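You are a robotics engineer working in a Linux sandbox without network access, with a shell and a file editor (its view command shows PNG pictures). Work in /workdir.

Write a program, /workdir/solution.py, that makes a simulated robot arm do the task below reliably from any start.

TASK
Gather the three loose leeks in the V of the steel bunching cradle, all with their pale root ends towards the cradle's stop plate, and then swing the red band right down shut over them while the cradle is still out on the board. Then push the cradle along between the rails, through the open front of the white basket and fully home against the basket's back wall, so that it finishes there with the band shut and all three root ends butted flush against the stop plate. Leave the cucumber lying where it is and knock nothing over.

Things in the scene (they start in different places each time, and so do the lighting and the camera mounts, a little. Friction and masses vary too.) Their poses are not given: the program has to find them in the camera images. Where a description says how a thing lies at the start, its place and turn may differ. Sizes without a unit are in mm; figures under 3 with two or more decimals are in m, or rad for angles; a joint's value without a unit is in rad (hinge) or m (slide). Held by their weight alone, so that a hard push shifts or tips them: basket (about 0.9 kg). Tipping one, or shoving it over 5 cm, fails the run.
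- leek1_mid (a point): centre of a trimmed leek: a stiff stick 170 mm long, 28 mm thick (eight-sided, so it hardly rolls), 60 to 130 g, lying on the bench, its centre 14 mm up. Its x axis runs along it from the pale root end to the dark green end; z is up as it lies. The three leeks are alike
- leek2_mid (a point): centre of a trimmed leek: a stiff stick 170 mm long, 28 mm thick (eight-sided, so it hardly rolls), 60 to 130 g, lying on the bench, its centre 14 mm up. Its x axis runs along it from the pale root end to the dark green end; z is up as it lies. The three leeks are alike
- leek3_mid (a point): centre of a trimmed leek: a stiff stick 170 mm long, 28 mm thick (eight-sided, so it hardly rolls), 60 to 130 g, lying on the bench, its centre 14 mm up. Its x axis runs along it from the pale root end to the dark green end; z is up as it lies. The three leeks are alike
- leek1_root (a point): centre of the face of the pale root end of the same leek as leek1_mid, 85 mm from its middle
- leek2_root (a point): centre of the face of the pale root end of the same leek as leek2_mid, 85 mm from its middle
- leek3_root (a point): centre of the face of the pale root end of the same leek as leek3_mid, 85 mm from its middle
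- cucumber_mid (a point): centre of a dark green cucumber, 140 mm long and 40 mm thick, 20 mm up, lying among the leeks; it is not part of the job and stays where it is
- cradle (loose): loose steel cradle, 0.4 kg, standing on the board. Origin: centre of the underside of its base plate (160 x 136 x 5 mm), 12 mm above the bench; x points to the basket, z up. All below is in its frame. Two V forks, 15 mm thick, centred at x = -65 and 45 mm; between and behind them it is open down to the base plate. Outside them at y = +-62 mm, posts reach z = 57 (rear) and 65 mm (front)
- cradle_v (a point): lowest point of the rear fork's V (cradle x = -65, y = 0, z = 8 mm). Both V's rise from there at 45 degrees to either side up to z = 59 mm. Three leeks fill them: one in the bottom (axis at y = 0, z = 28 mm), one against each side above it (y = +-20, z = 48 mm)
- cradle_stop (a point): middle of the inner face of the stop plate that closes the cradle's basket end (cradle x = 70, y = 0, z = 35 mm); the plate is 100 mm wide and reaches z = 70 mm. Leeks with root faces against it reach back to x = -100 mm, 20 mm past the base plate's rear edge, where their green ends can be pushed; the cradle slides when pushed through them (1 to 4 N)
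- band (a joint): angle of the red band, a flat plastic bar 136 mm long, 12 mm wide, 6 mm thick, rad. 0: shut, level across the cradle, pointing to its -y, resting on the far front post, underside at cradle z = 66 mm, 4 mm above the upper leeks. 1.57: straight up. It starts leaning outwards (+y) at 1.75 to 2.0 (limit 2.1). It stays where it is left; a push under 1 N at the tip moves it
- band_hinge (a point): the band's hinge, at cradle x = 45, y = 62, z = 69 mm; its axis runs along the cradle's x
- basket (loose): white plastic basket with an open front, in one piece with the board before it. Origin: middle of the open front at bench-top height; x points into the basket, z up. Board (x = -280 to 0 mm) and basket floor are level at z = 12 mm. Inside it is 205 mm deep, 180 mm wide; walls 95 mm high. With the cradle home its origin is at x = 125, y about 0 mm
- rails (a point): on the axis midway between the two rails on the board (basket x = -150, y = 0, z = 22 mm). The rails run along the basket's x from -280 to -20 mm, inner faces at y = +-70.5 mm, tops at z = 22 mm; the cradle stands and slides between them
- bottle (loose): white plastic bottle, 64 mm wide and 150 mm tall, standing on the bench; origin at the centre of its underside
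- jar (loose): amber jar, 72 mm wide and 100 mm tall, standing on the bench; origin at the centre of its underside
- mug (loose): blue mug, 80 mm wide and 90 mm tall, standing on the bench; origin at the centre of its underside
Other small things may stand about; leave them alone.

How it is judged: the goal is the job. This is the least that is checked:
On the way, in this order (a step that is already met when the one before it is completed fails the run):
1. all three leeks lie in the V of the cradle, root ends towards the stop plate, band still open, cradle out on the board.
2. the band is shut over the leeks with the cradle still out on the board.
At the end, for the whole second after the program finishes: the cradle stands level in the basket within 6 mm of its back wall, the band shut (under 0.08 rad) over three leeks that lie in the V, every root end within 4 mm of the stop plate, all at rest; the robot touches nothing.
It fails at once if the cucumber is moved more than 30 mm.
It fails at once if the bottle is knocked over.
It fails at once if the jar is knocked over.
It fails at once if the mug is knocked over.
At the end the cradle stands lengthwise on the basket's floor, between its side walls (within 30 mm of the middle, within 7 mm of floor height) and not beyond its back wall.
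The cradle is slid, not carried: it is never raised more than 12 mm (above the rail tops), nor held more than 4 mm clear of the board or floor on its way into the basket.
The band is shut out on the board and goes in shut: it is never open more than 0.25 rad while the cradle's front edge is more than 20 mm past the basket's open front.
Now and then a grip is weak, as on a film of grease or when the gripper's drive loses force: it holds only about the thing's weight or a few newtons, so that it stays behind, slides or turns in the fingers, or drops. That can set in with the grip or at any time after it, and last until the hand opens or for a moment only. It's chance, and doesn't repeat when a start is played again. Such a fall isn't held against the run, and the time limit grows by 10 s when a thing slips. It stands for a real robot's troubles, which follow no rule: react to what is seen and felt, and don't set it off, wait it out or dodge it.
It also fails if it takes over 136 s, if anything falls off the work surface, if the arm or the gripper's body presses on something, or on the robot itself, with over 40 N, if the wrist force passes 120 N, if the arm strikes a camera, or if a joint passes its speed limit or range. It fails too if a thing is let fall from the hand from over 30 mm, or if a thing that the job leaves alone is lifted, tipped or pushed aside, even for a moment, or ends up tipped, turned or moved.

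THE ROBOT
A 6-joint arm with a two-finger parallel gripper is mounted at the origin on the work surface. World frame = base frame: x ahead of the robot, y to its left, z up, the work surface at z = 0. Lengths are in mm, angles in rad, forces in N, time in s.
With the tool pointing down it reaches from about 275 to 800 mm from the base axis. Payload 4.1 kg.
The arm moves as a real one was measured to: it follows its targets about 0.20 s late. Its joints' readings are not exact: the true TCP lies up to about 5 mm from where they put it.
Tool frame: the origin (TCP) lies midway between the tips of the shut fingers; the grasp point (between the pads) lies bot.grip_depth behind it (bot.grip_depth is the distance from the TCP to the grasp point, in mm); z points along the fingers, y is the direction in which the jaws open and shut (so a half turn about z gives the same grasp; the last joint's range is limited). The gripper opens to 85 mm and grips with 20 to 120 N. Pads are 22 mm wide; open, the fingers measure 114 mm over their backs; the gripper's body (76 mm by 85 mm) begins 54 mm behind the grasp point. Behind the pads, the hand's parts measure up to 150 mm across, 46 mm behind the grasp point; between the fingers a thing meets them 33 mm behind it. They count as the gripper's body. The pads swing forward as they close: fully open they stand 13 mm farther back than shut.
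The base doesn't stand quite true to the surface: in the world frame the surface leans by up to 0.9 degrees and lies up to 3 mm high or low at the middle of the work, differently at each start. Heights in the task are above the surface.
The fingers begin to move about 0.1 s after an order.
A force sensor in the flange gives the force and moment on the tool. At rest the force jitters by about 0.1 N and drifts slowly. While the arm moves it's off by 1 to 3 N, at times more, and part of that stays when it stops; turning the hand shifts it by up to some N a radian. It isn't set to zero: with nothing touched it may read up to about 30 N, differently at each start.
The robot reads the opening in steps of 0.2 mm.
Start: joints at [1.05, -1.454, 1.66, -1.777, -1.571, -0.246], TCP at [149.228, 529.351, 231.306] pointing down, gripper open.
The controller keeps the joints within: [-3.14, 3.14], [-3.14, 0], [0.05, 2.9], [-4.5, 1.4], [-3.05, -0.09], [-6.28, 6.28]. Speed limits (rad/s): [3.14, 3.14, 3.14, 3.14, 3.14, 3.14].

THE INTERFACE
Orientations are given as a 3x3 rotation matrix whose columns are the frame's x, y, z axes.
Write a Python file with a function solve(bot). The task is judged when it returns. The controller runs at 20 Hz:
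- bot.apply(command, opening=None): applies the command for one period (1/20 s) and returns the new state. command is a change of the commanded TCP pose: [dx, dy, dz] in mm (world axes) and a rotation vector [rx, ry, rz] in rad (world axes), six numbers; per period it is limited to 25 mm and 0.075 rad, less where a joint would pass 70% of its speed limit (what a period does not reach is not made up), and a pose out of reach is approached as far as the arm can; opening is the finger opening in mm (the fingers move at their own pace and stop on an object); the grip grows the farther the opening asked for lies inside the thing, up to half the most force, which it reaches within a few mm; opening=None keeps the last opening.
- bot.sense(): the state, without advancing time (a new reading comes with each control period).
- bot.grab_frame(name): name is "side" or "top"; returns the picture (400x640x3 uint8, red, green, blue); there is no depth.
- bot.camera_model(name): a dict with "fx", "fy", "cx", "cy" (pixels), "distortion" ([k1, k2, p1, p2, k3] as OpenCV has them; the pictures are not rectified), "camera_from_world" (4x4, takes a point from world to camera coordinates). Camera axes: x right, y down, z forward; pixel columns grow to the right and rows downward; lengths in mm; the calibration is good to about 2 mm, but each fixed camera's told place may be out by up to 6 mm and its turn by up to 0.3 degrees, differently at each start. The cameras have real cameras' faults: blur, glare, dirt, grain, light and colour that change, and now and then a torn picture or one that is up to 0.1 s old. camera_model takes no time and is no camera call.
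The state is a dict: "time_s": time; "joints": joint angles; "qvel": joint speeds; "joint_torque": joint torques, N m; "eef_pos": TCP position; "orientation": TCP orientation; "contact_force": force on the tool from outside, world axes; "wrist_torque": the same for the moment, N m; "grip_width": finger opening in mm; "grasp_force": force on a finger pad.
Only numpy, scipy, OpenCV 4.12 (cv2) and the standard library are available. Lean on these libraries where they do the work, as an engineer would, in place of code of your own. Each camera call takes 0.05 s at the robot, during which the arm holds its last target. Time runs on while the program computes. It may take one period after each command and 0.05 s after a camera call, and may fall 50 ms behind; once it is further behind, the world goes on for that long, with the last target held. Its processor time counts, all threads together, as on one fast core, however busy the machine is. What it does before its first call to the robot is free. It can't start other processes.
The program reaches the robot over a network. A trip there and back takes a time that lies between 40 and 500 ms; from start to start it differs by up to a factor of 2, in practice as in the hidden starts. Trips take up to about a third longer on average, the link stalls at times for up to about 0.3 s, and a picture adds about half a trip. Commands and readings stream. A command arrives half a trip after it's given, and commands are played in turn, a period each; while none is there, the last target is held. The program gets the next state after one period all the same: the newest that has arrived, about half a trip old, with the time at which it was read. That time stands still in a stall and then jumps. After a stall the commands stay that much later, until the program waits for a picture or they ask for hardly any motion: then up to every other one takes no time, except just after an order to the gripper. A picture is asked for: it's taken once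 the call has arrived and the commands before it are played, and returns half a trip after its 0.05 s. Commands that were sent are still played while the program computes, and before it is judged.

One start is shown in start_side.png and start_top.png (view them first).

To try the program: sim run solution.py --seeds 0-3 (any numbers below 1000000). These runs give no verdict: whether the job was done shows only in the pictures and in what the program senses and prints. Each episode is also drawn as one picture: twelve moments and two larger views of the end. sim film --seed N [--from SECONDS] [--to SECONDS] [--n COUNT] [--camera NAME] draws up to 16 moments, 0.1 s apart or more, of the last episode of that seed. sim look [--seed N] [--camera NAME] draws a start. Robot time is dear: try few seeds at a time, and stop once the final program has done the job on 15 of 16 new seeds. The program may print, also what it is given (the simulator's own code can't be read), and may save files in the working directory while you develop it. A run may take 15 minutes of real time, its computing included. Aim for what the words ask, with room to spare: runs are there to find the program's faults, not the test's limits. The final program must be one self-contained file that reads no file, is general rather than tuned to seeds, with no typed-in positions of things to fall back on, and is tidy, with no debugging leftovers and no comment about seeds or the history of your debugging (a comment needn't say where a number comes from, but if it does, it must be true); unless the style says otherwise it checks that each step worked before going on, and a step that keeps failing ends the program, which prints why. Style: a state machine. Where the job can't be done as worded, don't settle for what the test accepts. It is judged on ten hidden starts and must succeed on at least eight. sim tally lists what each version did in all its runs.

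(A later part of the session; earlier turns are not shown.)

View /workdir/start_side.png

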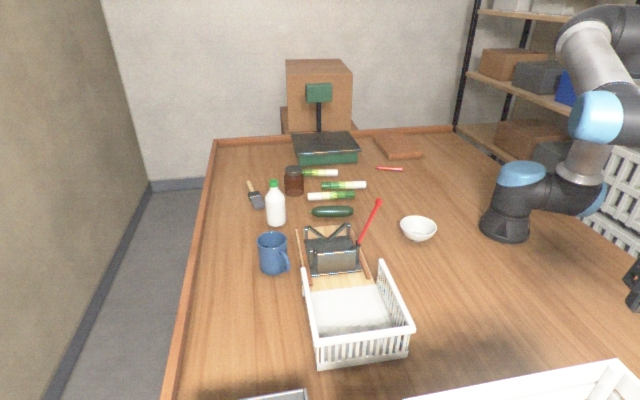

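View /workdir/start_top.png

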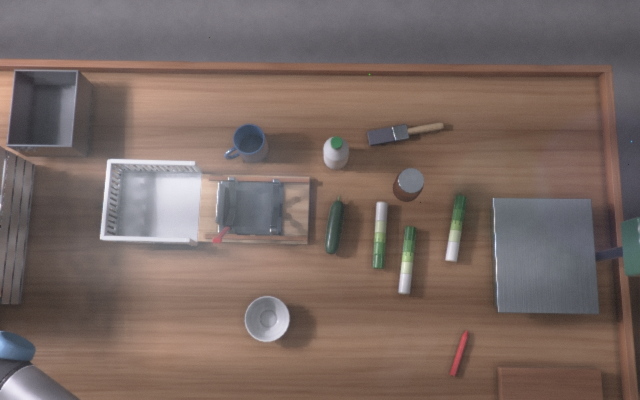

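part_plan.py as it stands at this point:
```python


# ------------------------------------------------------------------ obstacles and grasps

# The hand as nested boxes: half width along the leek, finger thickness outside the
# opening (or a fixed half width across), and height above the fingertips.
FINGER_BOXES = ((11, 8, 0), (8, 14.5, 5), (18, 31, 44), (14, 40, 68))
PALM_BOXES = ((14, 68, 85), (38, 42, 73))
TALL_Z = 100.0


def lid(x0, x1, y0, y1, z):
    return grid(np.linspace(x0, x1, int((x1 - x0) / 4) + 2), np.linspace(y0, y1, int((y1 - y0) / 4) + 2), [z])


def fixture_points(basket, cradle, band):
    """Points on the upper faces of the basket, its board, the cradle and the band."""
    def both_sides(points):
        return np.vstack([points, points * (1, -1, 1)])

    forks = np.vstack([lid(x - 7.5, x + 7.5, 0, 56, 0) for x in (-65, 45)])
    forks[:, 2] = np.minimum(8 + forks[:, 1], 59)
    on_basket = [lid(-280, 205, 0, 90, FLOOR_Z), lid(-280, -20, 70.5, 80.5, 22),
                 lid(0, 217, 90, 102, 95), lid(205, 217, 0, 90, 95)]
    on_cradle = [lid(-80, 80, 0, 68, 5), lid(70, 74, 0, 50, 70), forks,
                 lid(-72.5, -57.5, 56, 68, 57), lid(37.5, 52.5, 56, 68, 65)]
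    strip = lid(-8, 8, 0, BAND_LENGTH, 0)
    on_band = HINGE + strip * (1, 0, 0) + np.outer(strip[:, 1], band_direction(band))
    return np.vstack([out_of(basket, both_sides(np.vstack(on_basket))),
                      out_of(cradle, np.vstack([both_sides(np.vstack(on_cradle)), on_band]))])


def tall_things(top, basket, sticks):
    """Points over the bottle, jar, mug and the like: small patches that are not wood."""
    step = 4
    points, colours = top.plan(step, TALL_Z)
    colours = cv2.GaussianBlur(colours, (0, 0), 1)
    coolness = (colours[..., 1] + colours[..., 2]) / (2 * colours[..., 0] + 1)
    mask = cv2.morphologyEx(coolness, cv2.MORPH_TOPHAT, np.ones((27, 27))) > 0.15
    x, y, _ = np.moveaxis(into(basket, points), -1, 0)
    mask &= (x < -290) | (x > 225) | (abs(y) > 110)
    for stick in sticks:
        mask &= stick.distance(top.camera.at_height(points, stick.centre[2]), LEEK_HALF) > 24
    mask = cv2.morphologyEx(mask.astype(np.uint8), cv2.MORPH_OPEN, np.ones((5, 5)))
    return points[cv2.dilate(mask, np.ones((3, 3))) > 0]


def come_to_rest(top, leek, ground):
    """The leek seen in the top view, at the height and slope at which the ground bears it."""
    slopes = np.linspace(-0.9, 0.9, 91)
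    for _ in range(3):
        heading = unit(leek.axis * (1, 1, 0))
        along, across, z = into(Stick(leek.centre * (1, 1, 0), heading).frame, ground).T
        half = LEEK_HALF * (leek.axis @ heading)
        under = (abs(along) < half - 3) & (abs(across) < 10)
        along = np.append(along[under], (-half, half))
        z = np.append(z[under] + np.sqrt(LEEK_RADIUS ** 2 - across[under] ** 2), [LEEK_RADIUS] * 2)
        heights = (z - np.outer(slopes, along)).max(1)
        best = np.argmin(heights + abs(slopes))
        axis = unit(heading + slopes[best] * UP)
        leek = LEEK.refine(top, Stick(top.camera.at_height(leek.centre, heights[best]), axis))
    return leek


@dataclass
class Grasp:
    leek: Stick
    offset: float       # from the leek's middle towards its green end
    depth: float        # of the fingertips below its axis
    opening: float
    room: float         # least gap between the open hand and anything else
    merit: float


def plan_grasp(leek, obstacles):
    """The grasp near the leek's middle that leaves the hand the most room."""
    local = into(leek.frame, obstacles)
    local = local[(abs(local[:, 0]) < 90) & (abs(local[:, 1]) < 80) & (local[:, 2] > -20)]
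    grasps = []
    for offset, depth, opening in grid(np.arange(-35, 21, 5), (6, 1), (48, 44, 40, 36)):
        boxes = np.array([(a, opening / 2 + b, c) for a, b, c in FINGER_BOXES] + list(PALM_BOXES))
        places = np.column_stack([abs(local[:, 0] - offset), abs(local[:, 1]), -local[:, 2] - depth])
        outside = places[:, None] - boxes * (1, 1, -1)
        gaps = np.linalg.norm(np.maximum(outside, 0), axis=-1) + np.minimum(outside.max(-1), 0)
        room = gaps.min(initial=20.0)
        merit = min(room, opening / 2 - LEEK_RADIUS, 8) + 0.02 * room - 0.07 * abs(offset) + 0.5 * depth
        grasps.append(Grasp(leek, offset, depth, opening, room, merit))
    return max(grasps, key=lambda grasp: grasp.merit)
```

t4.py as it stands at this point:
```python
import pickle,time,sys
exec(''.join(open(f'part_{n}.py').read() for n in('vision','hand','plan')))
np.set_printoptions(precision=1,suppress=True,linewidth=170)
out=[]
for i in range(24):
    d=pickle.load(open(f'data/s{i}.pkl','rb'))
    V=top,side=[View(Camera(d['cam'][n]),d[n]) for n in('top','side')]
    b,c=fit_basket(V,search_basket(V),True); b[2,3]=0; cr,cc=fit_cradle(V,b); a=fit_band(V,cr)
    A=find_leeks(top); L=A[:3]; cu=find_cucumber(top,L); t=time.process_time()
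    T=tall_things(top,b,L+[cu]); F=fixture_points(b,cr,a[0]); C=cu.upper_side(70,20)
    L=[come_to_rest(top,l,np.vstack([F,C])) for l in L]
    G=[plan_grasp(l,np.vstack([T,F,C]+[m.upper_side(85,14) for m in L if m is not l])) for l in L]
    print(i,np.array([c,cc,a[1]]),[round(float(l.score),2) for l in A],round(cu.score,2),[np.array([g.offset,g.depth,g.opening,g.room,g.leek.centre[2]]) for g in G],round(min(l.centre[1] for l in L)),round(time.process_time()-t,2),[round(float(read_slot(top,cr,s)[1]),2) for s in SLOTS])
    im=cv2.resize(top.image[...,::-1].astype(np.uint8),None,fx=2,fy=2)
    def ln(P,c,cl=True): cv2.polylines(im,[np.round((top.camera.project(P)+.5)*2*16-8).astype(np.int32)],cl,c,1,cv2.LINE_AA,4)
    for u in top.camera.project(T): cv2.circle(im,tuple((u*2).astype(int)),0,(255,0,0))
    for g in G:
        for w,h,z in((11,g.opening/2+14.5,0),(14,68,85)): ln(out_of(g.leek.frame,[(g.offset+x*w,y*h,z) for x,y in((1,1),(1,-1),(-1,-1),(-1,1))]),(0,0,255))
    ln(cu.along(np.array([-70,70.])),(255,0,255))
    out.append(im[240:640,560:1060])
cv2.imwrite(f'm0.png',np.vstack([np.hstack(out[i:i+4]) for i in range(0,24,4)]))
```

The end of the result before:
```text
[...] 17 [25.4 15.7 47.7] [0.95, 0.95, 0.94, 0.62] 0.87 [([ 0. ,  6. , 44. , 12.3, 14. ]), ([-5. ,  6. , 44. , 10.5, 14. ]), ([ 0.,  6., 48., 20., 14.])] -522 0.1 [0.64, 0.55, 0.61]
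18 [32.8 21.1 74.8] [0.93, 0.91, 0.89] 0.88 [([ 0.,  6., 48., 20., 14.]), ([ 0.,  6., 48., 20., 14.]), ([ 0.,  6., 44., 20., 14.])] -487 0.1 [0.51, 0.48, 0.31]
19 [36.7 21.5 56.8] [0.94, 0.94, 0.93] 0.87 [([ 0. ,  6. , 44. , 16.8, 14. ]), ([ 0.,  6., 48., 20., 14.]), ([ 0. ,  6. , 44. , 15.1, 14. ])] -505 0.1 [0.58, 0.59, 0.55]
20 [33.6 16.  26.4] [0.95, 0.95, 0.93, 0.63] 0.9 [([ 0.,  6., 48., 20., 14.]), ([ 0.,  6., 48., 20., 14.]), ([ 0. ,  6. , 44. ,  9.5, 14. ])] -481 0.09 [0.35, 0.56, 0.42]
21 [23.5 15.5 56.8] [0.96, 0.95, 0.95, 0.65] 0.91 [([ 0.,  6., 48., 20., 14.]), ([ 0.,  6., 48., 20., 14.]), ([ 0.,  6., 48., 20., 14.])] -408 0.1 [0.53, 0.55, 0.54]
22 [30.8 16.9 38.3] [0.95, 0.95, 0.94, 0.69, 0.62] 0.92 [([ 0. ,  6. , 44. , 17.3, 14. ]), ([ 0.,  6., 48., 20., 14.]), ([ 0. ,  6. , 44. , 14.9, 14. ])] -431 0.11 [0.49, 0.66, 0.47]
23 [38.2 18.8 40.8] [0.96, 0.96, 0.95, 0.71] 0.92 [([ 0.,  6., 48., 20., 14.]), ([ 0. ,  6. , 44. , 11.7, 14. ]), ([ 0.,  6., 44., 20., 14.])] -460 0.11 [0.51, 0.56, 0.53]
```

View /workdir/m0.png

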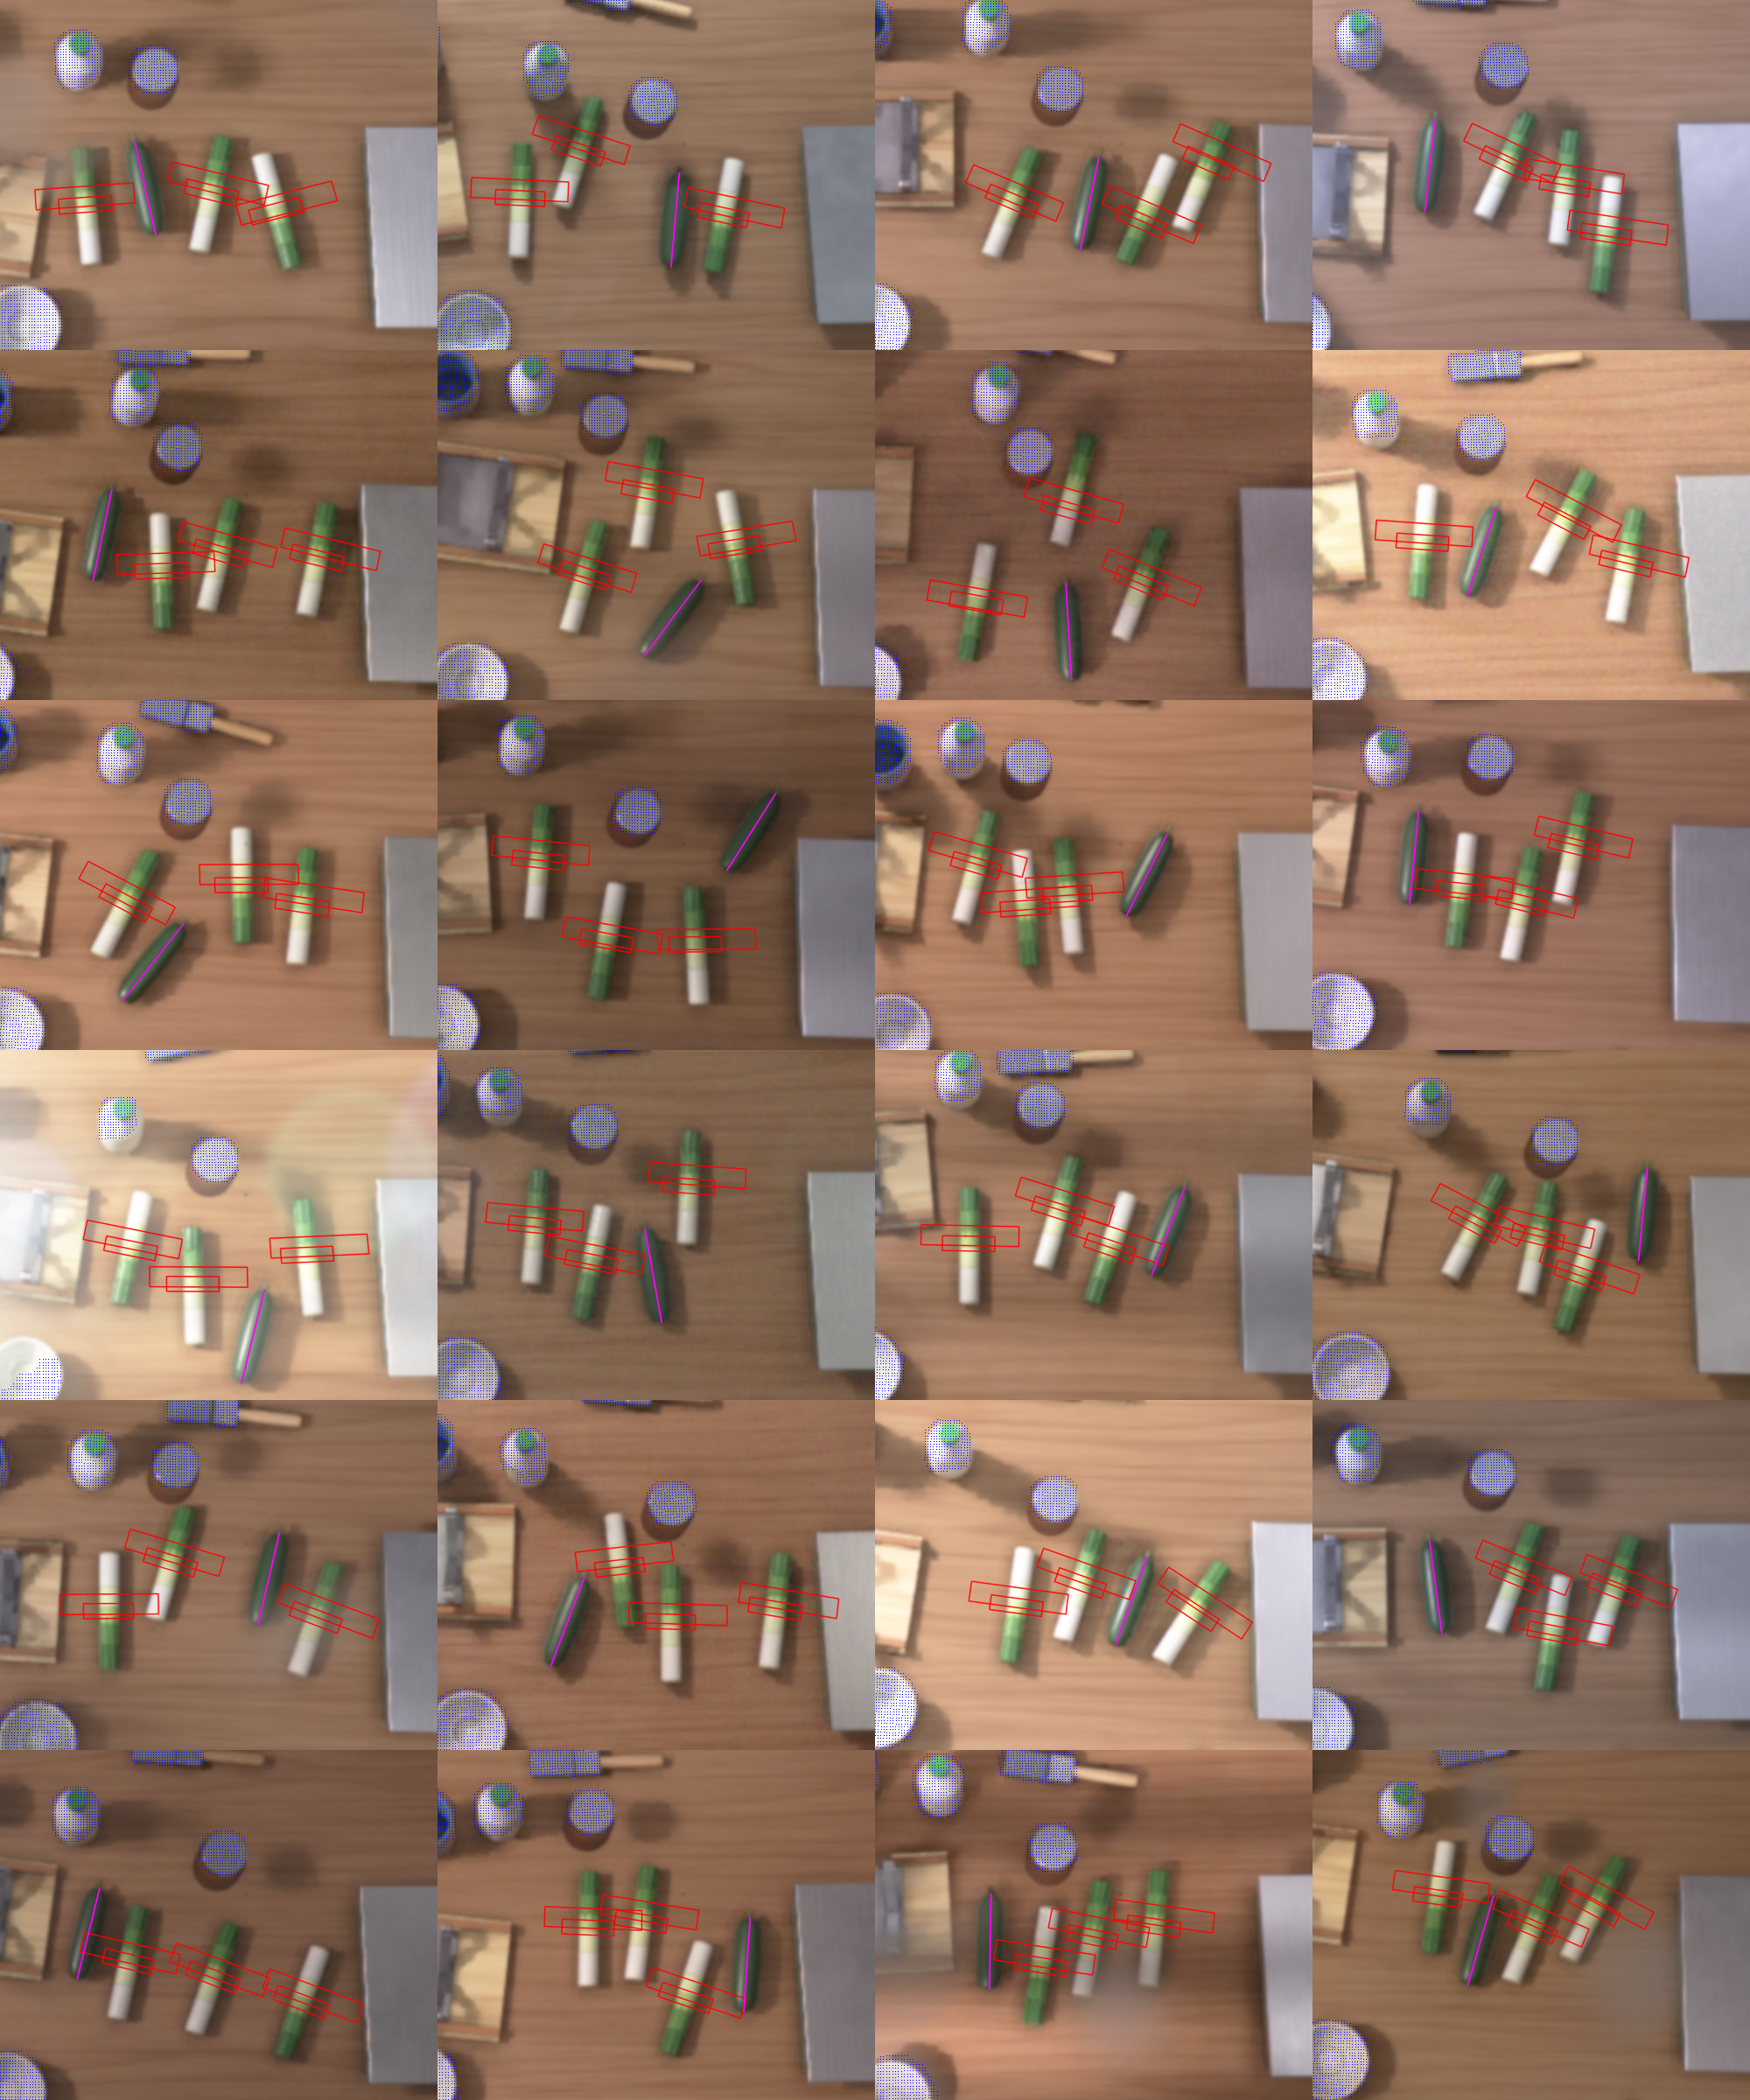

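```bash
cd /workdir; python3 - <<'E'
s=open('part_plan.py').read()
a=s.index('def tall_things'); b=s.index('def come_to_rest')
s=s[:a]+'''def standing_things(top, basket, sticks):
    """Points over whatever else stands about, found as sharply bounded patches that are not wood.

    Small patches (bottle, jar, mug) are put at the jar's height, and the rim of any patch at
    that of the weighing scale's platform.
    """
    found = []
    for z, widest, thinnest in ((100.0, 27, 5), (64.0, 9, 2)):
        points, colours = top.plan(4, z)
        coolness = cv2.GaussianBlur(colours[..., 1:].mean(-1) / (colours[..., 0] + 1), (0, 0), 0.8)
        around = cv2.erode(coolness, np.ones((widest, widest)))
        if z > 64:
            around = cv2.dilate(around, np.ones((widest, widest)))
        mask = coolness - around > 0.16
        x, y, _ = np.moveaxis(into(basket, points), -1, 0)
        mask &= (x < -295) | (x > 225) | (abs(y) > 110)
        for stick in sticks:
            mask &= stick.distance(top.camera.at_height(points, stick.centre[2]), LEEK_HALF) > 26
        mask = cv2.morphologyEx(mask.astype(np.uint8), cv2.MORPH_OPEN, np.ones((thinnest, thinnest)))
        if z > 64:
            mask = cv2.dilate(mask, np.ones((3, 3)))
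        found.append(points[mask > 0])
    return np.vstack(found)


'''+s[b:]
s=s.replace('''    Small patches (bottle, jar, mug) are put at the jar's height, and the rim of any patch at
    that of the weighing scale's platform.
    """''','''    """''')
a=s.index('def standing_things'); b=s.index('def come_to_rest')
s=s[:a]+'''def standing_things(top, basket, sticks):
    """Points over whatever else stands about, seen as sharply bounded patches that are not wood."""
    def patches(z, background):
        points, colours = top.plan(4, z)
        coolness = cv2.GaussianBlur(colours[..., 1:].mean(-1) / (colours[..., 0] + 1), (0, 0), 0.7)
        mask = coolness - background(coolness) > 0.17
        x, y, _ = np.moveaxis(into(basket, points), -1, 0)
        mask &= (x < -295) | (x > 225) | (abs(y) > 110)
        for stick in sticks:
            mask &= stick.distance(top.camera.at_height(points, stick.centre[2]), LEEK_HALF) > 26
        return points, mask.astype(np.uint8)

    def opened(image, size):
        return cv2.morphologyEx(image, cv2.MORPH_OPEN, np.ones((size, size)))

    # Small patches are the jar's lid, the bottle and the mug; the jar is wider than its lid.
    high, small = patches(JAR_Z, lambda image: opened(image, 27))
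    small = cv2.dilate(opened(small, 5), np.ones((3, 3)))
    # The rim of a wide patch is the edge of something like the weighing scale's platform.
    low, rim = patches(PLATFORM_Z, lambda image: cv2.erode(image, np.ones((11, 11))))
    return np.vstack([high[small > 0], low[opened(rim, 3) > 0]])


'''+s[b:]
s=s.replace('TALL_Z = 100.0','JAR_Z, PLATFORM_Z = 100.0, 64.0').replace('(18, 31, 44)','(18, 33, 44)')
a=s.index('@dataclass\nclass Grasp')
s=s[:a]+'''@dataclass
class Grasp:
    """A way to hold a leek, in the leek's frame."""
    offset: float       # from the leek's middle towards its green end
    depth: float        # of the fingertips below its axis
    opening: float
    roll: float         # lean of the hand about the leek's axis
    pitch: float        # lean of the hand along the leek

    def hand(self, leek, rolled=True):
        """Frame at the fingertips, z pointing up the hand. The pads roll the leek to match."""
        lean = turn((self.roll * rolled, self.pitch, 0))
        return leek.frame @ pose((self.offset, 0, 0), lean) @ pose((0, 0, -self.depth))


def hand_room(hand, opening, obstacles):
    """Least gap between the hand and the obstacles or the bench; negative where they overlap."""
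    boxes = np.array([(a, opening / 2 + b, c) for a, b, c in FINGER_BOXES] + list(PALM_BOXES))
    local = into(hand, obstacles)
    local = local[local[:, 2] > -15]
    outside = (abs(local) * (1, 1, 0) - local * UP)[:, None] - boxes * (1, 1, -1)
    gaps = np.linalg.norm(np.maximum(outside, 0), axis=-1) + np.minimum(outside.max(-1), 0)
    tips = out_of(hand, grid((-11, 11), (-boxes[0, 1], boxes[0, 1]), [0]))
    return min(gaps.min(initial=20.0), tips[:, 2].min() + 2)


def plan_grasp(leek, obstacles, destination, fixture):
    """The grasp that leaves the most room both here and at the destination: (merit, room, grasp)."""
    obstacles = obstacles[leek.distance(obstacles, 60) < 90]
    fixture = fixture[(destination.distance(fixture, 80) < 90) & (fixture[:, 2] > destination.centre[2])]
    room_there = {}

    def rated(grasp):
        key = grasp.offset, grasp.pitch
        if key not in room_there:
            room_there[key] = hand_room(grasp.hand(destination, False), RELEASE_OPENING, fixture)
        room = min(hand_room(grasp.hand(leek), grasp.opening, obstacles), room_there[key])
        merit = (min(room, 8) + 0.7 * min(grasp.opening / 2 - LEEK_RADIUS, 8) + 0.02 * room
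                 + 0.4 * grasp.depth - 0.08 * abs(grasp.offset) - 5 * (abs(grasp.roll) + abs(grasp.pitch)))
        return merit, room, grasp

    options = []
    for leans in ([(0, 0)], [(0.2, 0), (-0.2, 0), (0, 0.3), (0, -0.3)]):
        options += [rated(Grasp(*shape, *lean)) for lean in leans
                    for shape in grid((0, -10, 10, -20, 20, -30), (6, 2), (46, 41, 37))]
        best = max(options, key=lambda option: option[0])
        if best[1] > 7:
            break
    return best
'''
s=s.replace('JAR_Z, PLATFORM_Z = 100.0, 64.0','JAR_Z, PLATFORM_Z = 100.0, 64.0\nRELEASE_OPENING = 36.0')
open('part_plan.py','w').write(s)
s=open('t4.py').read()
s=s.replace('tall_things','standing_things').replace("for m in L if m is not l])) for l in L]","for m in L if m is not l]),Stick(out_of(cr,(-21,-23.5,59)),-cr[:3,0]),F) for l in L]")
s=s.replace("[np.array([g.offset,g.depth,g.opening,g.room,g.leek.centre[2]]) for g in G]","[np.array([g.offset,g.depth,g.opening,g.roll,g.pitch,r]) for m,r,g in G]").replace("[round(float(l.score),2) for l in A],round(cu.score,2),","").replace(",[round(float(read_slot(top,cr,s)[1]),2) for s in SLOTS]","")
s=s.replace("for g in G:","for l,(m,r,g) in zip(L,G):").replace("out_of(g.leek.frame,[(g.offset+x*w","out_of(g.hand(l),[(x*w").replace("((11,g.opening/2+14.5,0),(14,68,85))","((11,g.opening/2+14.5,0),(14,g.opening/2+33,50))")
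open('t4.py','w').write(s)
E
python3 t4.py | sed 's/array//g'
```

View /workdir/m0.png

```text
0 [32.3 16.4 58.2] [([ 0.,  6., 46.,  0.,  0., 10.]), ([ 0.,  6., 46.,  0.,  0., 10.]), ([ 0.,  6., 46.,  0.,  0., 10.])] -446 0.13
1 [26.9 17.9 19.6] [([ 0.,  6., 46.,  0.,  0.,  9.]), ([ 0.,  6., 46.,  0.,  0., 10.]), ([ 0.,  6., 46.,  0.,  0., 10.])] -446 0.13
2 [34.9 22.5 65.3] [([ 0. ,  6. , 41. ,  0. ,  0. ,  8.1]), ([20. ,  6. , 46. ,  0. ,  0. ,  9.1]), ([ 0.,  6., 46.,  0.,  0., 10.])] -504 0.13
3 [28.1 18.9 55.4] [([ 0.,  6., 46.,  0.,  0., 10.]), ([ 0.,  6., 46.,  0.,  0., 10.]), ([ 0.,  6., 46.,  0.,  0., 10.])] -468 0.12
4 [46.7 21.8 56. ] [([-20. ,   2. ,  46. ,  -0.2,   0. ,   7.9]), ([ 0.,  6., 46.,  0.,  0., 10.]), ([ 0.,  6., 46.,  0.,  0., 10.])] -512 0.16
5 [29.7 20.5 45.7] [([ 0.,  6., 46.,  0.,  0., 10.]), ([ 0.,  6., 46.,  0.,  0., 10.]), ([ 0.,  6., 46.,  0.,  0., 10.])] -465 0.12
6 [36.3 18.1 47.1] [([-30. ,   6. ,  46. ,   0. ,  -0.3,   7. ]), ([ 0.,  6., 46.,  0.,  0., 10.]), ([ 0.,  6., 46.,  0.,  0., 10.])] -438 0.15
7 [25.  15.5 43.4] [([ 0.,  6., 46.,  0.,  0., 10.]), ([ 0.,  6., 46.,  0.,  0., 10.]), ([ 0.,  6., 46.,  0.,  0., 10.])] -497 0.12
8 [43.1 19.2 58.5] [([ 0.,  6., 46.,  0.,  0., 10.]), ([ 0.,  6., 46.,  0.,  0., 10.]), ([ 0.,  6., 46.,  0.,  0., 10.])] -463 0.13
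9 [30.9 16.9 55.7] [([ 0.,  6., 46.,  0.,  0., 10.]), ([ 0.,  6., 46.,  0.,  0., 10.]), ([ 0.,  6., 46.,  0.,  0., 10.])] -433 0.12
10 [33.8 18.9 77.7] [([ 0.,  6., 46.,  0.,  0., 10.]), ([ 0.,  6., 46.,  0.,  0., 10.]), ([ 0.,  6., 46.,  0.,  0., 10.])] -324 0.14
11 [39.2 23.3 51.8] [([ 0. ,  6. , 46. ,  0. ,  0. ,  9.8]), ([ 0. ,  6. , 46. ,  0. ,  0. ,  9.9]), ([ 0.,  6., 46.,  0.,  0., 10.])] -434 0.13
12 [17.1  7.8 40.6] [([ 0.,  6., 46.,  0.,  0., 10.]), ([ 0.,  6., 46.,  0.,  0., 10.]), ([ 0.,  6., 46.,  0.,  0., 10.])] -474 0.12
13 [26.4 10.1 71.6] [([ 0.,  6., 46.,  0.,  0., 10.]), ([ 0.,  6., 46.,  0.,  0., 10.]), ([ 0.,  6., 46.,  0.,  0., 10.])] -404 0.12
14 [25.  15.7 50.8] [([ 0.,  6., 46.,  0.,  0., 10.]), ([ 0.,  6., 46.,  0.,  0., 10.]), ([ 0.,  6., 46.,  0.,  0., 10.])] -387 0.12
15 [29.6 17.9 59.9] [([ 0.,  6., 46.,  0.,  0., 10.]), ([ 0.,  6., 46.,  0.,  0., 10.]), ([ 0.,  6., 46.,  0.,  0., 10.])] -411 0.13
16 [32.6 15.1 21.2] [([ 0.,  6., 46.,  0.,  0., 10.]), ([ 0.,  6., 46.,  0.,  0., 10.]), ([ 0.,  6., 46.,  0.,  0., 10.])] -475 0.13
17 [25.4 15.7 47.7] [([ 0.,  6., 46.,  0.,  0., 10.]), ([-10. ,   6. ,  46. ,   0. ,   0. ,   7.7]), ([-10. ,   2. ,  46. ,  -0.2,   0. ,   7.9])] -522 0.17
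18 [32.8 21.1 74.8] [([ 0.,  6., 46.,  0.,  0., 10.]), ([ 0.,  6., 46.,  0.,  0., 10.]), ([ 0.,  6., 46.,  0.,  0., 10.])] -487 0.13
19 [36.7 21.5 56.8] [([ 0.,  6., 46.,  0.,  0., 10.]), ([ 0.,  6., 46.,  0.,  0., 10.]), ([ 0.,  6., 46.,  0.,  0., 10.])] -505 0.13
20 [33.6 16.  26.4] [([ 0.,  6., 46.,  0.,  0., 10.]), ([ 0.,  6., 46.,  0.,  0., 10.]), ([ 0. ,  6. , 46. ,  0. ,  0. ,  8.5])] -481 0.12
21 [23.5 15.5 56.8] [([ 0.,  6., 46.,  0.,  0., 10.]), ([ 0.,  6., 46.,  0.,  0., 10.]), ([ 0.,  6., 46.,  0.,  0., 10.])] -408 0.13
22 [30.8 16.9 38.3] [([ 0.,  6., 46.,  0.,  0., 10.]), ([ 0.,  6., 46.,  0.,  0., 10.]), ([ 0.,  6., 46.,  0.,  0., 10.])] -431 0.13
23 [38.2 18.8 40.8] [([ 0.,  6., 46.,  0.,  0., 10.]), ([ 0.,  6., 46.,  0.,  0., 10.]), ([ 0.,  6., 46.,  0.,  0., 10.])] -460 0.14
```

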